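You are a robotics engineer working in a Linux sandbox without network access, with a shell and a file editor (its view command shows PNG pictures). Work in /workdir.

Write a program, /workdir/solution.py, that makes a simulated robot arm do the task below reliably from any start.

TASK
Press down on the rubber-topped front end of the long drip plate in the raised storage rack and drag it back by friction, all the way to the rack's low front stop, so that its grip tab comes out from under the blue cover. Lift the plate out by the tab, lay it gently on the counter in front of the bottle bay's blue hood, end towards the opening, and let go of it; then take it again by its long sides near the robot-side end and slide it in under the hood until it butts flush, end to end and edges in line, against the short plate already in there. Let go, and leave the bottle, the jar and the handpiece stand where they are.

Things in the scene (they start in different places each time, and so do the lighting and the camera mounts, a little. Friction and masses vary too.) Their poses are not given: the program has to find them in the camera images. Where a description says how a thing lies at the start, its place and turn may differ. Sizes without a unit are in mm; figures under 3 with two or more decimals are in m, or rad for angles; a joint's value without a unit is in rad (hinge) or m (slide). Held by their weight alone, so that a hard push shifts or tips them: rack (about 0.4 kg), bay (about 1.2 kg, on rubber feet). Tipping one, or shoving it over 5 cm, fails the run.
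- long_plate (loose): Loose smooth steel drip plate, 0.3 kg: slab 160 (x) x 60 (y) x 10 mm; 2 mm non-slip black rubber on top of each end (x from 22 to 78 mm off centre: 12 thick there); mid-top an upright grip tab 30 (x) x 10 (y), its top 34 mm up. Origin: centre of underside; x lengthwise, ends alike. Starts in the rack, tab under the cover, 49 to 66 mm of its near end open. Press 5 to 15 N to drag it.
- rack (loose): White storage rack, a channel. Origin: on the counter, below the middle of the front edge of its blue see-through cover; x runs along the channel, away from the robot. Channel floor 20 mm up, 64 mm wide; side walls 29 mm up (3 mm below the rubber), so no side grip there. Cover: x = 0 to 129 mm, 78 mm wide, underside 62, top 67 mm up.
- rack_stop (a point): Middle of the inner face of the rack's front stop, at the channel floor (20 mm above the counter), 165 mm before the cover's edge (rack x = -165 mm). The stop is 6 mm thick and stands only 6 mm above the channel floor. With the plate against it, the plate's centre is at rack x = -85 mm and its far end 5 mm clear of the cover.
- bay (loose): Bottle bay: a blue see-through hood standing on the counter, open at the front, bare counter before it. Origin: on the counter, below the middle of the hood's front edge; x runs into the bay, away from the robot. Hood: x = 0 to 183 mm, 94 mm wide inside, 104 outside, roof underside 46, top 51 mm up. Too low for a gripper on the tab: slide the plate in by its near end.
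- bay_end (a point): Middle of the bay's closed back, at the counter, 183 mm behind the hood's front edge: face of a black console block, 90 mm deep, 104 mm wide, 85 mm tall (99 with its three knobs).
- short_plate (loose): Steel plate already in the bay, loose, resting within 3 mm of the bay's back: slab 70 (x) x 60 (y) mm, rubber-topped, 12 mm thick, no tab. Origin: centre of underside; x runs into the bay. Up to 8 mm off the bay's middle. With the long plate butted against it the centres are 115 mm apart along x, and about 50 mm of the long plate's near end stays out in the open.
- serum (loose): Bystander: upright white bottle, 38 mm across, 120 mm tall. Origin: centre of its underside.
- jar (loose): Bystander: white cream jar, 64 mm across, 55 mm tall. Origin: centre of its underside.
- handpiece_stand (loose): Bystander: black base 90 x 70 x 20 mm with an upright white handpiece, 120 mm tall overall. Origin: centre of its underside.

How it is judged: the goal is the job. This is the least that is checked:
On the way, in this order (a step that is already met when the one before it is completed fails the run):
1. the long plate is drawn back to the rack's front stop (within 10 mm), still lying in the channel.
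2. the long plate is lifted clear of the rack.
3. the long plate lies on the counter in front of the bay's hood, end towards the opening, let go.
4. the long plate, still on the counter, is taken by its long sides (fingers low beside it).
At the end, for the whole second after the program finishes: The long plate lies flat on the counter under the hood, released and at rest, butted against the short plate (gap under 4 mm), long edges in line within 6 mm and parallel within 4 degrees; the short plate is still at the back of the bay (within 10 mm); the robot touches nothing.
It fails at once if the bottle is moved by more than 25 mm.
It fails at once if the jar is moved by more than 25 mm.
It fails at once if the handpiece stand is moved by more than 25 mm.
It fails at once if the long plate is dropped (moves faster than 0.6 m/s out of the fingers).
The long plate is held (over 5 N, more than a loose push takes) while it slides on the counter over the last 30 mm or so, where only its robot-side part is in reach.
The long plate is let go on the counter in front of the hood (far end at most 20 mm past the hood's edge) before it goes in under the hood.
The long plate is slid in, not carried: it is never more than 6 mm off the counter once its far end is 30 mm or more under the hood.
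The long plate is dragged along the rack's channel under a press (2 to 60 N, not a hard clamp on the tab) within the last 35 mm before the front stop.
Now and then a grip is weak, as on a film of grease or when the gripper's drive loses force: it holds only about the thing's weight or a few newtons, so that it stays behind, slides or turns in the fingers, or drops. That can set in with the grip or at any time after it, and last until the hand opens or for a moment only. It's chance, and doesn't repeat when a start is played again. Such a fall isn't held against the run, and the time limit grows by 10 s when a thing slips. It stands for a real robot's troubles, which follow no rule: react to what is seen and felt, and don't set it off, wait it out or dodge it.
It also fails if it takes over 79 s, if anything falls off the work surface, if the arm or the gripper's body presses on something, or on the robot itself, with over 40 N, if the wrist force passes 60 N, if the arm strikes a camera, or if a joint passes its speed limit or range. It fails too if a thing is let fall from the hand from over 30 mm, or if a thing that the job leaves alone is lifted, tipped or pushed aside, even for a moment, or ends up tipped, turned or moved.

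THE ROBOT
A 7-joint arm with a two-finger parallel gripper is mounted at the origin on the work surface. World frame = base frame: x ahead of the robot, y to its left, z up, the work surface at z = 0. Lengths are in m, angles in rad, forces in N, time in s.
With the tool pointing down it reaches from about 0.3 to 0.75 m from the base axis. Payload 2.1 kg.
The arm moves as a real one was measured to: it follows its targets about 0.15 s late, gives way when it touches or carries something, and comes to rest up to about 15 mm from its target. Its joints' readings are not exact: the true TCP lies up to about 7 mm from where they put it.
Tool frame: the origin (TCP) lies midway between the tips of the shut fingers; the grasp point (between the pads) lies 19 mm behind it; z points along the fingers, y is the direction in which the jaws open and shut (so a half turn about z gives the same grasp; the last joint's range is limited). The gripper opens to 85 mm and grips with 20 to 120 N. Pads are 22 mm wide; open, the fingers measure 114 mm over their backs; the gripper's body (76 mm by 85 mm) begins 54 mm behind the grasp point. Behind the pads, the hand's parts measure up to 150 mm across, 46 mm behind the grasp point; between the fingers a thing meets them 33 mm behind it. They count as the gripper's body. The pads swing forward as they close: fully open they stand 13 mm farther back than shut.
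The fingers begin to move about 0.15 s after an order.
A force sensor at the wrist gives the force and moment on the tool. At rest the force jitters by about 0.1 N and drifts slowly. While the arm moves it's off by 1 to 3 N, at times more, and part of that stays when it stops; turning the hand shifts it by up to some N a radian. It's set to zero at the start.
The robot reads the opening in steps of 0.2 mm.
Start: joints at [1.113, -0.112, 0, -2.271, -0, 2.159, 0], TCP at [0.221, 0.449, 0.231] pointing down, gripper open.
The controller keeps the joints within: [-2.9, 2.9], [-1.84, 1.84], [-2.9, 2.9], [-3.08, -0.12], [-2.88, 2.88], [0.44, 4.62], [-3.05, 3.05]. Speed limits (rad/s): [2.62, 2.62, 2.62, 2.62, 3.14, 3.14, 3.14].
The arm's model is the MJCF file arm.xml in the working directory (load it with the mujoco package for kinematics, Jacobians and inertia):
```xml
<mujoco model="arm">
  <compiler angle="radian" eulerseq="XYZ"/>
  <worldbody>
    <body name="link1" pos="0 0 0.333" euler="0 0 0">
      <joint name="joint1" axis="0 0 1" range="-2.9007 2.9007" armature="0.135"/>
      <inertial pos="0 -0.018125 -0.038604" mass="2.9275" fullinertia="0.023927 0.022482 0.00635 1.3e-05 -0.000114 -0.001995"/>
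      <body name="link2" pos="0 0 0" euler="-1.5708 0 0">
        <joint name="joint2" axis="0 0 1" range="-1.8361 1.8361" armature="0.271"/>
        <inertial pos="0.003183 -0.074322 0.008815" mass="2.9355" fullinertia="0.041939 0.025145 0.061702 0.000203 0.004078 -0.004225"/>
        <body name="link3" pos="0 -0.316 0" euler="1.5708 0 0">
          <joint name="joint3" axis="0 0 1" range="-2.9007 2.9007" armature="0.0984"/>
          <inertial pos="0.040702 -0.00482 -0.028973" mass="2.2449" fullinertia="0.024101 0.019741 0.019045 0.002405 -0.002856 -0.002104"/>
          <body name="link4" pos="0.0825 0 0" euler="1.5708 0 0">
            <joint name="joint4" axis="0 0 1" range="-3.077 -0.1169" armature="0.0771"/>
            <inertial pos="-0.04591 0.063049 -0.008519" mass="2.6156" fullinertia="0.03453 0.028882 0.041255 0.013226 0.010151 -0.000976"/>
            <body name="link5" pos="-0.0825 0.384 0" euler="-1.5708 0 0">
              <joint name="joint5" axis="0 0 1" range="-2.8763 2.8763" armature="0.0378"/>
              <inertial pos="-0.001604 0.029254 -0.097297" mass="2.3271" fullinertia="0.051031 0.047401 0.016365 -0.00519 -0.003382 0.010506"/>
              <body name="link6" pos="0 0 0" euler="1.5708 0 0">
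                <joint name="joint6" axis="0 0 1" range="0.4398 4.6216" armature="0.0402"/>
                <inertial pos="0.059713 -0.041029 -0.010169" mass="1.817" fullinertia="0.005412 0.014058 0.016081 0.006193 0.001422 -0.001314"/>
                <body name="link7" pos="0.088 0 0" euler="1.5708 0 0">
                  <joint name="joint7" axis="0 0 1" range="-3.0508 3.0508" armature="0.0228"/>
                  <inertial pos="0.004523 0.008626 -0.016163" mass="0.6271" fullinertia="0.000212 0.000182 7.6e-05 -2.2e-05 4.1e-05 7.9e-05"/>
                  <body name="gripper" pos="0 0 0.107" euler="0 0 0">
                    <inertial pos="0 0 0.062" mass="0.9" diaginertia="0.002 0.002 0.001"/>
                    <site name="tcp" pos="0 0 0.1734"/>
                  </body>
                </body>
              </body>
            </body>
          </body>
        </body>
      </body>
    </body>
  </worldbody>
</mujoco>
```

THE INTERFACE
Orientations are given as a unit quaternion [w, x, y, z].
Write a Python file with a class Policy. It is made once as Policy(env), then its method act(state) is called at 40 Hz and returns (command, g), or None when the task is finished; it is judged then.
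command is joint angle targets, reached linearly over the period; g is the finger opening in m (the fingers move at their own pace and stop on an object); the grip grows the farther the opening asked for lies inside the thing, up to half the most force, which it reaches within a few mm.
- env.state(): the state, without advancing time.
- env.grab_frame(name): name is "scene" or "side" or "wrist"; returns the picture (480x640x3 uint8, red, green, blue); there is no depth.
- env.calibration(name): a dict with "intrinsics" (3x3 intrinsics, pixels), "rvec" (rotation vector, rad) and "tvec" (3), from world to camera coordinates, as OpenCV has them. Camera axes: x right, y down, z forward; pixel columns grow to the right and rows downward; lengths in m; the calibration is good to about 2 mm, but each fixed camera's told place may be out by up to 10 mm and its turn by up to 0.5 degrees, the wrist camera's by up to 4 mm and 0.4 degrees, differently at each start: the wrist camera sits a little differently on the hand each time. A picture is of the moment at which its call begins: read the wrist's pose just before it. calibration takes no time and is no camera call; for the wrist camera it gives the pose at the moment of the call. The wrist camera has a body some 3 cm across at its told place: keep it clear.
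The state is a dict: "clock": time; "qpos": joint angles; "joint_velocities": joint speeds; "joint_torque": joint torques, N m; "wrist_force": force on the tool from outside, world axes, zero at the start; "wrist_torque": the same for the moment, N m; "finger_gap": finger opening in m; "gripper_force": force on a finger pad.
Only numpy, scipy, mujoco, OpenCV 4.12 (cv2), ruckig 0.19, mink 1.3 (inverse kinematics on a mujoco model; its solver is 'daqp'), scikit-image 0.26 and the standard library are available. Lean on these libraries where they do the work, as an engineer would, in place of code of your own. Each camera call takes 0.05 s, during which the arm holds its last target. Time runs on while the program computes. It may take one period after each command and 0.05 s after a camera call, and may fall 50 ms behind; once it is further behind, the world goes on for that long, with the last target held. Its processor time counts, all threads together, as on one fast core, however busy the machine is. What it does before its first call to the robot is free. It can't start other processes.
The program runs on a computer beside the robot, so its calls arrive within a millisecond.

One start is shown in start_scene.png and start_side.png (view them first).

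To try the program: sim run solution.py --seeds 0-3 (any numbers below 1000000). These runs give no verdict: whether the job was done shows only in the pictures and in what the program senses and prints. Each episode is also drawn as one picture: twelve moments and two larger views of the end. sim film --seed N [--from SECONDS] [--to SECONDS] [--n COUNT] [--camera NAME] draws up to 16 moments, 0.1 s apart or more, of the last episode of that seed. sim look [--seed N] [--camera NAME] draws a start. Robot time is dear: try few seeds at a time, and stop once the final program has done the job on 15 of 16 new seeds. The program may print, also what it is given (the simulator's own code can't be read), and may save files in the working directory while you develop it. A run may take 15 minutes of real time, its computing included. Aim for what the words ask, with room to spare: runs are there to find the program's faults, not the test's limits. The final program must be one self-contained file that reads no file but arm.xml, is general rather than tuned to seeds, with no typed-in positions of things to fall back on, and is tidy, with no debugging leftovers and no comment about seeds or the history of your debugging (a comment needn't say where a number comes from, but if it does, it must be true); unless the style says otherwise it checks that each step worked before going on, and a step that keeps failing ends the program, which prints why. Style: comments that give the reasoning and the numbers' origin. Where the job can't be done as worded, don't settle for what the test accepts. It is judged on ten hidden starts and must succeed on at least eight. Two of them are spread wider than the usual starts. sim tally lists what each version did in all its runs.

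```bash
cd /workdir; ls -la; sim --help; nproc; python -V
```

View /workdir/start_scene.png

View /workdir/start_side.png

```text
total 812
drwxr-xr-x  3 agent agent   4096 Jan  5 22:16 .
drwxr-xr-x 23 root  root    4096 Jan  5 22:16 ..
-rw-r--r--  1 agent agent   2521 Jan  1  1970 arm.xml
drwxr-xr-x  2 agent agent   4096 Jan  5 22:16 pics
-rw-r--r--  1 agent agent 405122 Jan  1  1970 start_scene.png
-rw-r--r--  1 agent agent 408113 Jan  1  1970 start_side.png
usage: sim [-h] {run,look,film,tally} ...

positional arguments:
  {run,look,film,tally}

options:
  -h, --help            show this help message and exit
4
Python 3.13.15
```

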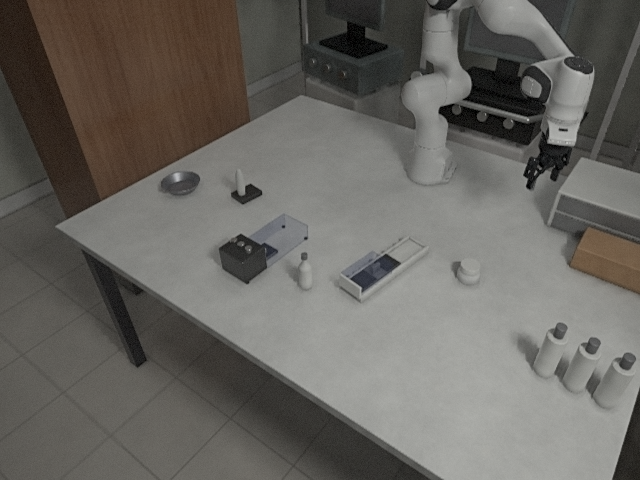

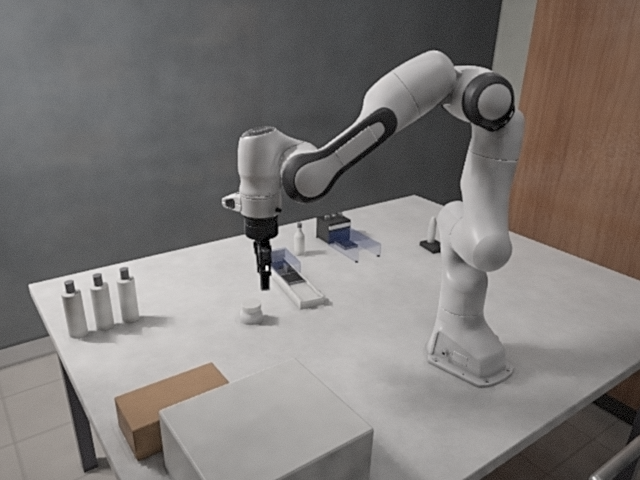

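```bash
cd /workdir; for c in run look film tally; do sim $c --help; done; ls pics; for s in 1 2 3 4 5 6; do sim look --seed $s; done; sim look --seed 1 --camera wrist
```

```text
usage: sim run [-h] [--seeds SEEDS] [--film] program

positional arguments:
  program

options:
  -h, --help     show this help message and exit
  --seeds SEEDS
  --film
usage: sim look [-h] [--seed SEED] [--camera CAMERA]

options:
  -h, --help       show this help message and exit
  --seed SEED
  --camera CAMERA
usage: sim film [-h] [--seed SEED] [--from START] [--to STOP] [--n N]
                [--camera CAMERA]

options:
  -h, --help       show this help message and exit
  --seed SEED
  --from START
  --to STOP
  --n N
  --camera CAMERA
usage: sim tally [-h] [program]

positional arguments:
  program

options:
  -h, --help  show this help message and exit
picture: /workdir/pics/look_1.png
picture: /workdir/pics/look_2.png
picture: /workdir/pics/look_3.png
picture: /workdir/pics/look_4.png
picture: /workdir/pics/look_5.png
picture: /workdir/pics/look_6.png
picture: /workdir/pics/look_7.png
```

```bash
cd /workdir; python -c "
import cv2,numpy as np
im=[cv2.imread(f'pics/look_{i}.png') for i in range(1,8)]
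print([i.shape for i in im])
cv2.imwrite('m.png',np.vstack([np.hstack(im[0:3]),np.hstack(im[3:6])]))"
```

View /workdir/m.png

View /workdir/pics/look_7.png

```text
[(480, 640, 3), (480, 640, 3), (480, 640, 3), (480, 640, 3), (480, 640, 3), (480, 640, 3), (480, 640, 3)]
```

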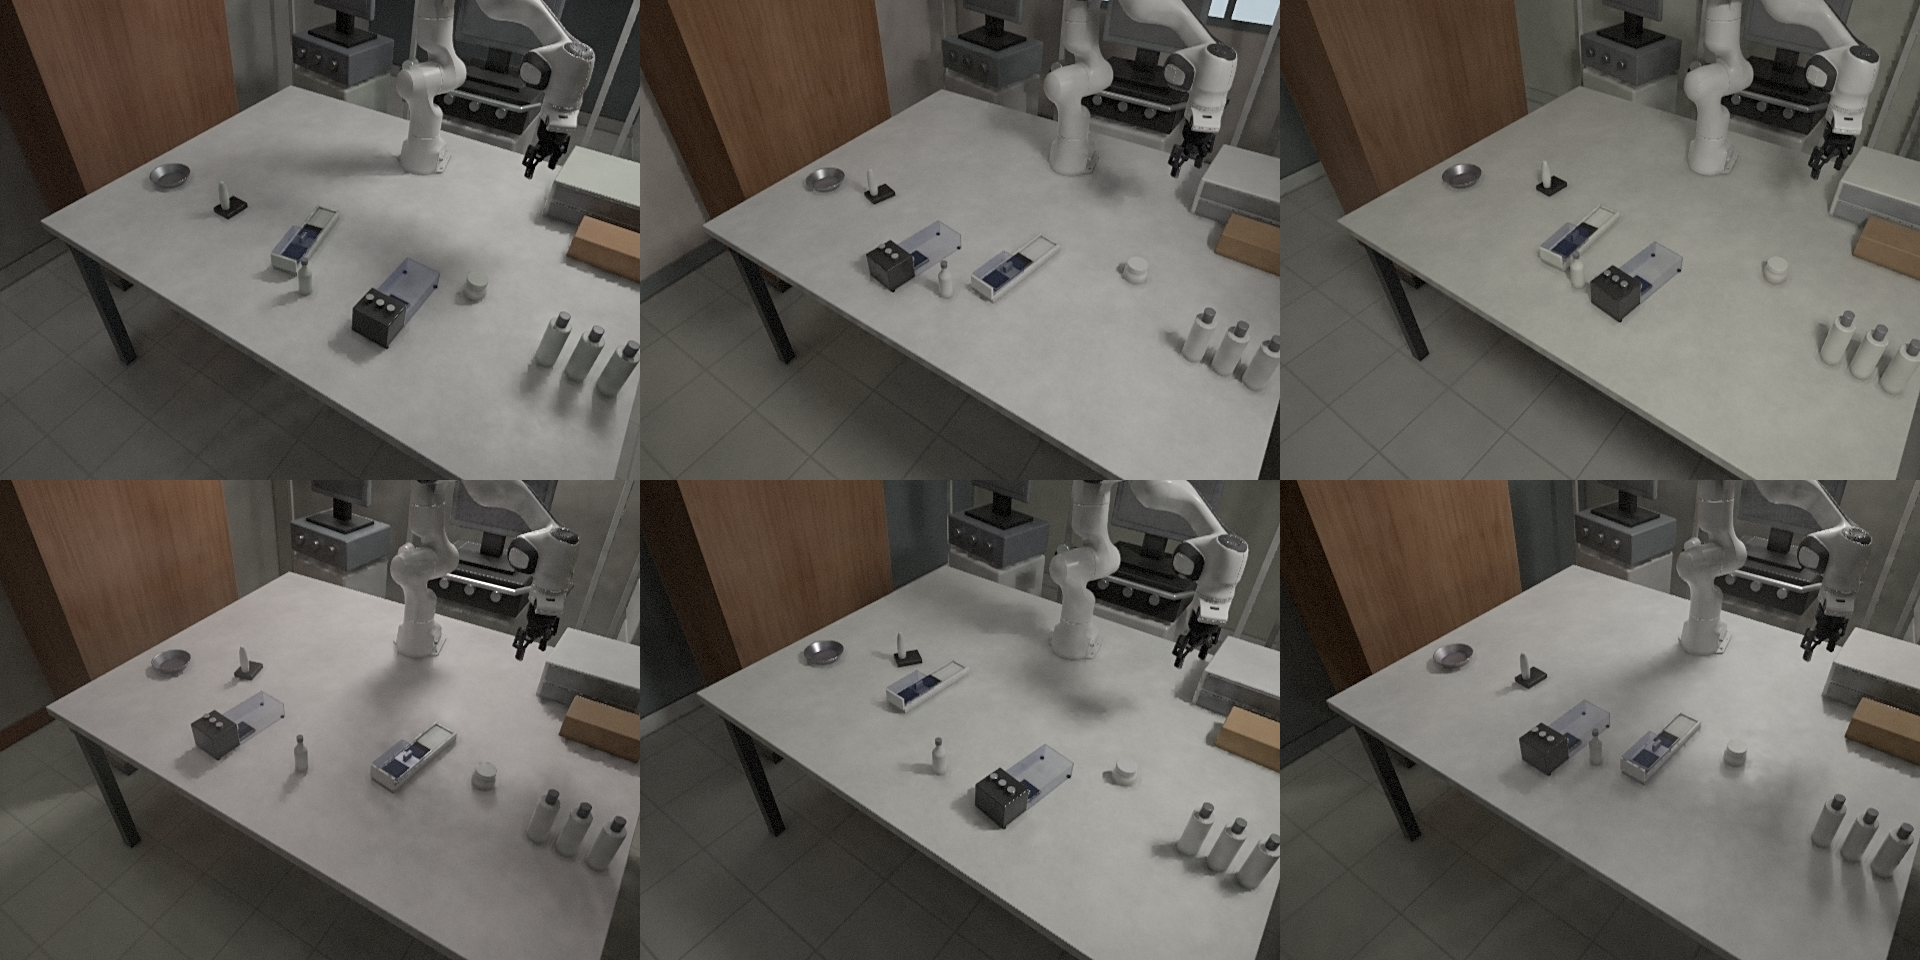

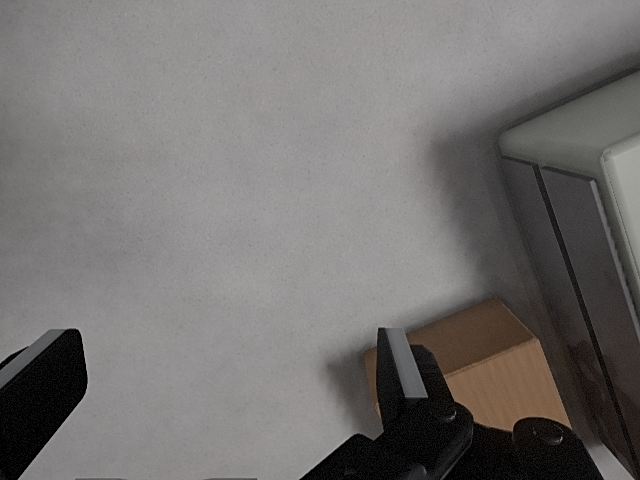

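```bash
cd /workdir; mkdir -p d; cat > p0.py <<'E'
import numpy as np, cv2, mujoco, pickle, time, os
class Policy:
    def __init__(s,env):
        s.env=env
    def act(s,st):
        env=s.env
        m=mujoco.MjModel.from_xml_path('arm.xml'); d=mujoco.MjData(m); d.qpos[:]=st['qpos']; mujoco.mj_kinematics(m,d)
        R=d.site_xmat[0].reshape(3,3); p=d.site_xpos[0]
        np.set_printoptions(precision=4,suppress=True)
        out={}
        for n in ['scene','side','wrist']:
            c=env.calibration(n); out[n]=(env.grab_frame(n),c)
            Rc=cv2.Rodrigues(np.array(c['rvec']))[0]; pc=-Rc.T@np.array(c['tvec'])
            print(n,np.array(c['intrinsics']).ravel(),pc,list(c))
        print(R,p,'\n',R.T@Rc.T,R.T@(pc-p))
        print(st)
        k=len([f for f in os.listdir('d') if f.startswith('s')])
        pickle.dump(out,open('d/s%08d.pkl'%(abs(out['scene'][1]['tvec'][0])*1e8%1e8),'wb'))
E
sim run p0.py --seeds 0-1; ls d
```

```text
seed 0: ran (1.45 s)
  peaks (forces smoothed over 0.04 s; joint_speed as a share of its limit): {'wrist_N': 0.04, 'joint_speed': 0.0}
  printed:
    scene [496.8407   0.     333.6251   0.     496.8407 242.9929   0.       0.
       1.    ] [1.5044 0.655  1.0255] ['intrinsics', 'rvec', 'tvec']
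    side [537.0596   0.     317.5386   0.     537.0596 252.5811   0.       0.
       1.    ] [-0.7505  0.9867  0.7896] ['intrinsics', 'rvec', 'tvec']
    wrist [490.2446   0.     320.5986   0.     490.2446 241.7384   0.       0.
       1.    ] [0.1689 0.3967 0.3723] ['intrinsics', 'rvec', 'tvec']
    [[ 0.442   0.897  -0.0012]
     [ 0.897  -0.442  -0.0025]
     [-0.0028 -0.     -1.    ]] [0.2209 0.4484 0.2299] 
     [[ 0.001   0.9613  0.2754]
     [-1.      0.0009  0.0003]
     [ 0.     -0.2754  0.9613]] [-0.0699 -0.0238 -0.1422]
    {'clock': 0.0, 'qpos': array([ 1.113 , -0.1082,  0.    , -2.2702, -0.    ,  2.1592,  0.    ]), 'joint_velocities': array([-0.0025, -0.0016, -0.0023, -0.0003,  0.0011,  0.004 ,  0.0007]), 'joint_torque': array([ -0.0312, -27.4781,  -0.091 ,  23.2693,   0.663 ,   2.4972,
            -0.0329]), 'wrist_force': array([0., 0., 0.]), 'wrist_torque': array([-0.0017, -0.0011, -0.0026]), 'gripper_force': 0.0, 'finger_gap': 0.085332}
seed 1: ran (1.45 s)
  peaks (forces smoothed over 0.04 s; joint_speed as a share of its limit): {'wrist_N': 0.04, 'joint_speed': 0.0}
  printed:
    scene [496.8407   0.     333.6251   0.     496.8407 242.9929   0.       0.
       1.    ] [1.5089 0.6348 0.9833] ['intrinsics', 'rvec', 'tvec']
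    side [537.0596   0.     317.5386   0.     537.0596 252.5811   0.       0.
       1.    ] [-0.7508  1.0006  0.8045] ['intrinsics', 'rvec', 'tvec']
    wrist [490.2446   0.     320.5986   0.     490.2446 241.7384   0.       0.
       1.    ] [0.1689 0.3967 0.3723] ['intrinsics', 'rvec', 'tvec']
    [[ 0.442   0.897  -0.0012]
     [ 0.897  -0.442  -0.0025]
     [-0.0028 -0.     -1.    ]] [0.2209 0.4485 0.2299] 
     [[ 0.001   0.9613  0.2754]
     [-1.      0.0009  0.0003]
     [ 0.     -0.2754  0.9613]] [-0.0699 -0.0238 -0.1422]
    {'clock': 0.0, 'qpos': array([ 1.113 , -0.1082,  0.    , -2.2702,  0.    ,  2.1593, -0.    ]), 'joint_velocities': array([-0.0021, -0.0006,  0.0026,  0.0019,  0.0014,  0.0021,  0.0014]), 'joint_torque': array([ -0.0268, -27.4449,  -0.075 ,  23.3089,   0.6927,   2.51  ,
            -0.0334]), 'wrist_force': array([0., 0., 0.]), 'wrist_torque': array([ 0.0025, -0.0058,  0.0017]), 'gripper_force': 0.0, 'finger_gap': 0.085332}
2 run
s32270553.pkl
s33149810.pkl
```

```bash
cd /workdir; sed -i '/print(/d' p0.py; sim run p0.py --seeds 2-11 | grep -c ran; ls d/* ; cat > v0.py <<'E'
import numpy as np,cv2,pickle,glob
def proj(c,P):
    R=cv2.Rodrigues(np.array(c['rvec']))[0]; X=P@R.T+np.array(c['tvec']); X=X@np.array(c['intrinsics']).T; return X[...,:2]/X[...,2:]
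rows=[]
for f in sorted(glob.glob('d/s*.pkl')):
    o=pickle.load(open(f,'rb'))
    X,Y=np.meshgrid(np.arange(1.0,0.2,-.004),np.arange(.6,-.6,-.004),indexing='ij')
    P=np.stack([X,Y,X*0+.04],-1)
    im,c=o['scene']; uv=proj(c,P).astype('f4')
    a=cv2.remap(im,uv[...,0],uv[...,1],1)
    g=cv2.GaussianBlur(a.astype('f4'),(0,0),1); g/=np.median(g.reshape(-1,3),0)
    b=(g[...,2]-(g[...,0]+g[...,1])/2)
    rows.append(np.hstack([a[...,::-1],np.repeat(np.clip(b*1000+50,0,255).astype('u1')[...,None],3,2)]))
cv2.imwrite('m.png',np.vstack([np.hstack(rows[i:i+3]) for i in range(0,12,3)]))
E
python v0.py
```

View /workdir/m.png

```text
10
d/s31092064.pkl
d/s32270553.pkl
d/s33149810.pkl
d/s33568371.pkl
d/s34087749.pkl
d/s34235598.pkl
d/s34307967.pkl
d/s34376021.pkl
d/s34690411.pkl
d/s34939634.pkl
d/s35741486.pkl
d/s37307180.pkl
```

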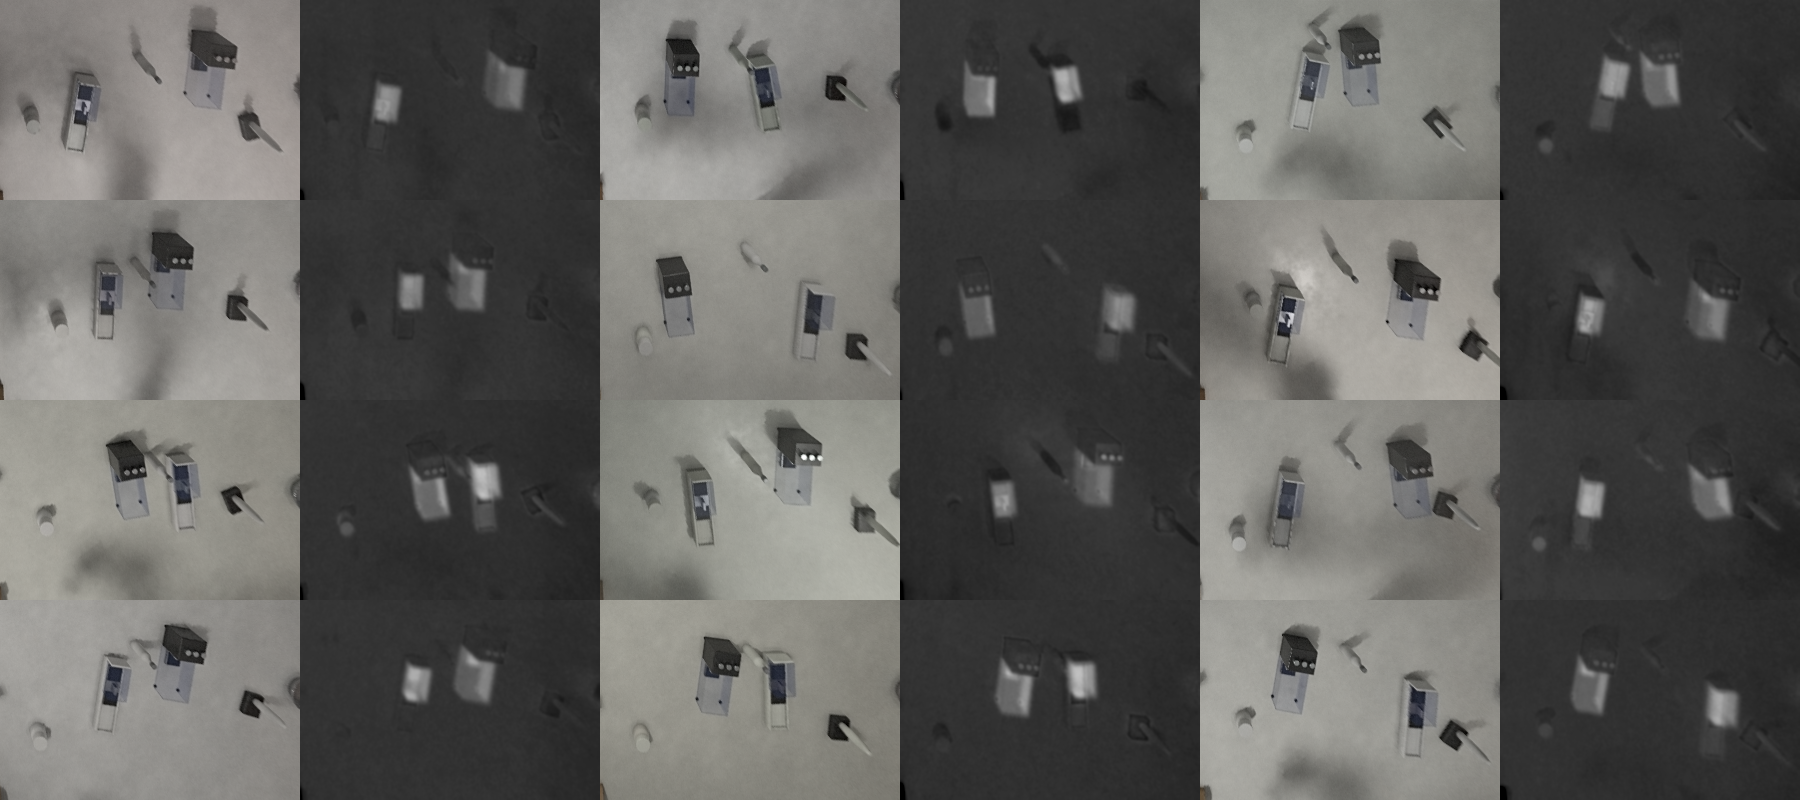

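```bash
cd /workdir; cat > base.py <<'E'
import itertools
import cv2, mink, mujoco, numpy as np, ruckig
from scipy.spatial.transform import Rotation
cv2.setNumThreads(1)
DT=0.025
def rotz(a):
    c,s=np.cos(a),np.sin(a); return np.array([[c,-s,0],[s,c,0],[0,0,1.]])
def to_world(pose,pts):
    return np.asarray(pts,float)@rotz(pose[3]).T+pose[:3]
def box(x0,x1,hw,z0,z1):
    return np.array(list(itertools.product((x0,x1),(-hw,hw),(z0,z1))))
class View:
    def __init__(s,im,c):
        s.im=im; s.K=np.array(c['intrinsics']); s.R=cv2.Rodrigues(np.array(c['rvec'],float))[0]; s.eye=-s.R.T@np.ravel(c['tvec'])
    def project(s,P):
        X=(P-s.eye)@s.R.T@s.K.T; return X[...,:2]/X[...,2:]
    def on_plane(s,uv,z):
        r=s.R.T@np.linalg.solve(s.K,[uv[0],uv[1],1.]); return s.eye+r*(z-s.eye[2])/r[2]
SH={'rack':(box(0,.129,.039,.029,.067),[box(-.056,0,.03,.032,.032),box(.044,.1,.03,.032,.032)]),
    'bay':(box(0,.183,.052,0,.051),[box(.183,.273,.052,0,.085)])}
def coarse(v):
    area=np.zeros((480,640),'u1')
    a=np.linspace(-1.15,1.15,24); arc=np.c_[np.cos(a),np.sin(a),0*a]
    cv2.fillPoly(area,[v.project(np.r_[arc*.25,arc[::-1]*1.0]).astype('i4')],1)
    g=cv2.GaussianBlur(v.im.astype('f4'),(0,0),1.); g/=np.median(g[area>0],0)
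    blue=g[...,2]-g[...,:2].mean(2)
    be=np.clip((blue-.04)/.03,-1,1); de=np.clip((.55-g.mean(2))/.15,-1,1)
    n,lab,st,cen=cv2.connectedComponentsWithStats(((be>0)&(area>0)).astype('u1'))
    idx=[i for i in 1+np.argsort(-st[1:,4])[:3] if st[i,4]>150]
    def tot(e,P):
        uv=v.project(P); lo=np.clip(np.floor(uv.min(0)).astype(int),0,[638,478]); hi=np.ceil(uv.max(0)).astype(int)+1
        p=e[lo[1]:hi[1],lo[0]:hi[0]]; m=np.zeros(p.shape,'u1')
        cv2.fillConvexPoly(m,cv2.convexHull(((uv-lo)*16).astype('i4')),1,8,4)
        return (p*m).sum()
    res={}
    for k,(B,D) in SH.items():
        for i in idx:
            mid=B.mean(0); c=v.on_plane(cen[i],mid[2])
            def pose(x): return np.r_[x[:2]-(rotz(x[2])@mid)[:2],0,x[2]]
            def sc(x):
                p=pose(x); return tot(be,to_world(p,B))+sum(tot(de,to_world(p,d)) for d in D)
            x=max((np.r_[c[:2],y] for y in np.arange(-1.2,1.21,.1)),key=sc)
            for s in (1,1,.5,.5,.25,.25):
                for dx in np.diag([.012,.012,.08])*s: x=max((x,x+dx,x-dx),key=sc)
            res[k,i]=(sc(x),pose(x))
    i,j=max(itertools.permutations(idx,2),key=lambda ij:res['rack',ij[0]][0]+res['bay',ij[1]][0])
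    return res['rack',i][1],res['bay',j][1],{k:int(r[0]) for k,r in res.items()}
DOWN=np.diag([1.,-1,-1])
class Kin:
    def __init__(s):
        s.m=mujoco.MjModel.from_xml_path('arm.xml'); s.d=mujoco.MjData(s.m)
        s.c=mink.Configuration(s.m); s.t=mink.FrameTask('tcp','site',1.,.5)
        s.p=mink.PostureTask(s.m,[0,0,.05,0,0,0,0]); s.p.set_target(np.zeros(7))
    def fk(s,q):
        s.d.qpos[:]=q; mujoco.mj_kinematics(s.m,s.d); return s.d.site_xpos[0].copy(),s.d.site_xmat[0].reshape(3,3).copy()
    def ik(s,q,p,R):
        s.c.update(q); s.t.set_target(mink.SE3.from_rotation_and_translation(mink.SO3.from_matrix(R),p))
        for _ in range(2): s.c.integrate_inplace(mink.solve_ik(s.c,[s.t,s.p],1.,'daqp',1e-6),1.)
        return s.c.q.copy()
E
cat > v1.py <<'E'
from base import *
import pickle,glob,time
np.set_printoptions(precision=3,suppress=True)
T=[]
for f in sorted(glob.glob('d/s*.pkl')):
    v=View(*pickle.load(open(f,'rb'))['scene']); t=time.time(); r,b,s=coarse(v); print(r,b,list(s.values()),round(time.time()-t,2))
    im=cv2.resize(v.im[...,::-1],None,fx=2,fy=2)
    for k,p in(('rack',r),('bay',b)):
        for B in [SH[k][0]]+SH[k][1]: cv2.polylines(im,[cv2.convexHull((v.project(to_world(p,B))*2).astype('i4'))],1,(0,0,255))
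    T.append(im[340:720,340:940])
cv2.imwrite('m.png',np.vstack([np.hstack(T[i:i+3]) for i in range(0,12,3)]))
E
python v1.py
cat base.py > p1.py; cat >> p1.py <<'E'
import pickle
class Policy:
    def __init__(s,env):
        s.env=env; s.k=Kin(); s.gen=s.run(); s.log=[]; s.fr=[]; s.g=.085
    def act(s,st):
        s.st=st
        try: next(s.gen)
        except StopIteration:
            pickle.dump((s.log,s.fr),open('d/p1_%d.pkl'%s.id,'wb')); return None
        s.q=s.k.ik(s.q,s.ref[:3],rotz(s.ref[3])@DOWN)
        s.log.append(dict(st,cmd=s.q.copy(),ref=s.ref.copy()))
        return s.q,s.g
    def mv(s,goal,T,w=.8):
        a=s.ref.copy()
        for u in np.linspace(0,1,int(T/DT)): s.ref=a+(goal-a)*u**3*(10-15*u+6*u*u); yield
        for _ in range(int(w/DT)): yield
    def snap(s):
        c=s.env.calibration('wrist'); st=s.env.state(); s.fr.append((s.env.grab_frame('wrist'),c,st))
    def run(s):
        s.q=s.st['qpos'].copy(); p,R=s.k.fk(s.q); s.ref=np.r_[p,np.arctan2(R[1,0],R[0,0])]
        r,b,_=coarse(View(s.env.grab_frame('scene'),s.env.calibration('scene'))); s.id=int(r[0]*1e4); print(s.id,r,b)
        at=lambda P,*x:np.r_[to_world(P,x),P[3]]
        yield from s.mv(at(b,.02,0,.2),2.5); s.snap()
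        yield from s.mv(at(b,.05,0,.11),1.2); s.snap()
        yield from s.mv(at(b,-.06,0,.15),1.2); s.snap()
        yield from s.mv(at(r,-.04,0,.2),2); s.snap()
        yield from s.mv(at(r,-.06,0,.11),1.2); s.snap()
        s.g=0
        for d in np.eye(4)[:3]*.02:
            yield from s.mv(s.ref+d,1.5,.5)
            yield from s.mv(s.ref-d,.1,1)
        s.snap()
E
sim run p1.py --seeds 0-1
```

View /workdir/m.png

```text
[ 0.548  0.268  0.    -0.14 ] [ 0.577 -0.23   0.    -0.04 ] [982, 55, -1115, 948] 0.05
[ 0.621 -0.067  0.     0.2  ] [0.548 0.277 0.    0.   ] [439, 1063, 2188, -651] 0.05
[ 0.638  0.16   0.    -0.14 ] [ 0.59  -0.055  0.     0.1  ] [144, 1218, 1541, 381] 0.05
[ 0.586  0.166  0.    -0.06 ] [ 0.574 -0.078  0.     0.   ] [172, 878, 1614, -1243] 0.06
[ 0.511 -0.254  0.    -0.14 ] [0.472 0.27  0.    0.18 ] [-504, 806, 759, -697] 0.05
[ 0.498  0.256  0.    -0.12 ] [ 0.457 -0.235  0.    -0.08 ] [903, 21, -973, 1037] 0.05
[ 0.629 -0.138  0.     0.12 ] [0.541 0.055 0.    0.2  ] [-48, 1158, -551, 1527, -515, -62] 0.07
[0.56  0.188 0.    0.1  ] [ 0.591 -0.188  0.     0.02 ] [157, 513, -265, 651, -1425, 218] 0.06
[ 0.561  0.253  0.    -0.14 ] [ 0.543 -0.271  0.     0.2  ] [72, 1230, 1181, -1084] 0.05
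[ 0.625  0.153  0.    -0.2  ] [ 0.603 -0.105  0.    -0.1  ] [209, 1231, 1684, -1115] 0.05
[ 0.634 -0.117  0.     0.04 ] [ 0.549  0.143  0.    -0.1  ] [304, 1234, 2175, -605] 0.05
[ 0.524 -0.273  0.    -0.06 ] [ 0.565  0.243  0.    -0.12 ] [50, 884, 1962, -533] 0.05
seed 0: ran (23.03 s, 0.06 s of it while the program computed)
  peaks (forces smoothed over 0.04 s; joint_speed as a share of its limit): {'wrist_N': 1.95, 'joint_speed': 0.4}
  printed:
    6384 [ 0.63848133  0.16001628  0.         -0.14      ] [ 0.59038032 -0.05532703  0.          0.1       ]
seed 1: ran (23.02 s, 0.05 s of it while the program computed)
  peaks (forces smoothed over 0.04 s; joint_speed as a share of its limit): {'wrist_N': 1.95, 'joint_speed': 0.26}
  printed:
    6210 [ 0.62100673 -0.06664268  0.          0.2       ] [5.47801372e-01 2.76826624e-01 0.00000000e+00 1.02348685e-15]
seed 0 drawn, picture: /workdir/pics/film_14_0.png
seed 1 drawn, picture: /workdir/pics/film_14_1.png
2 run
```

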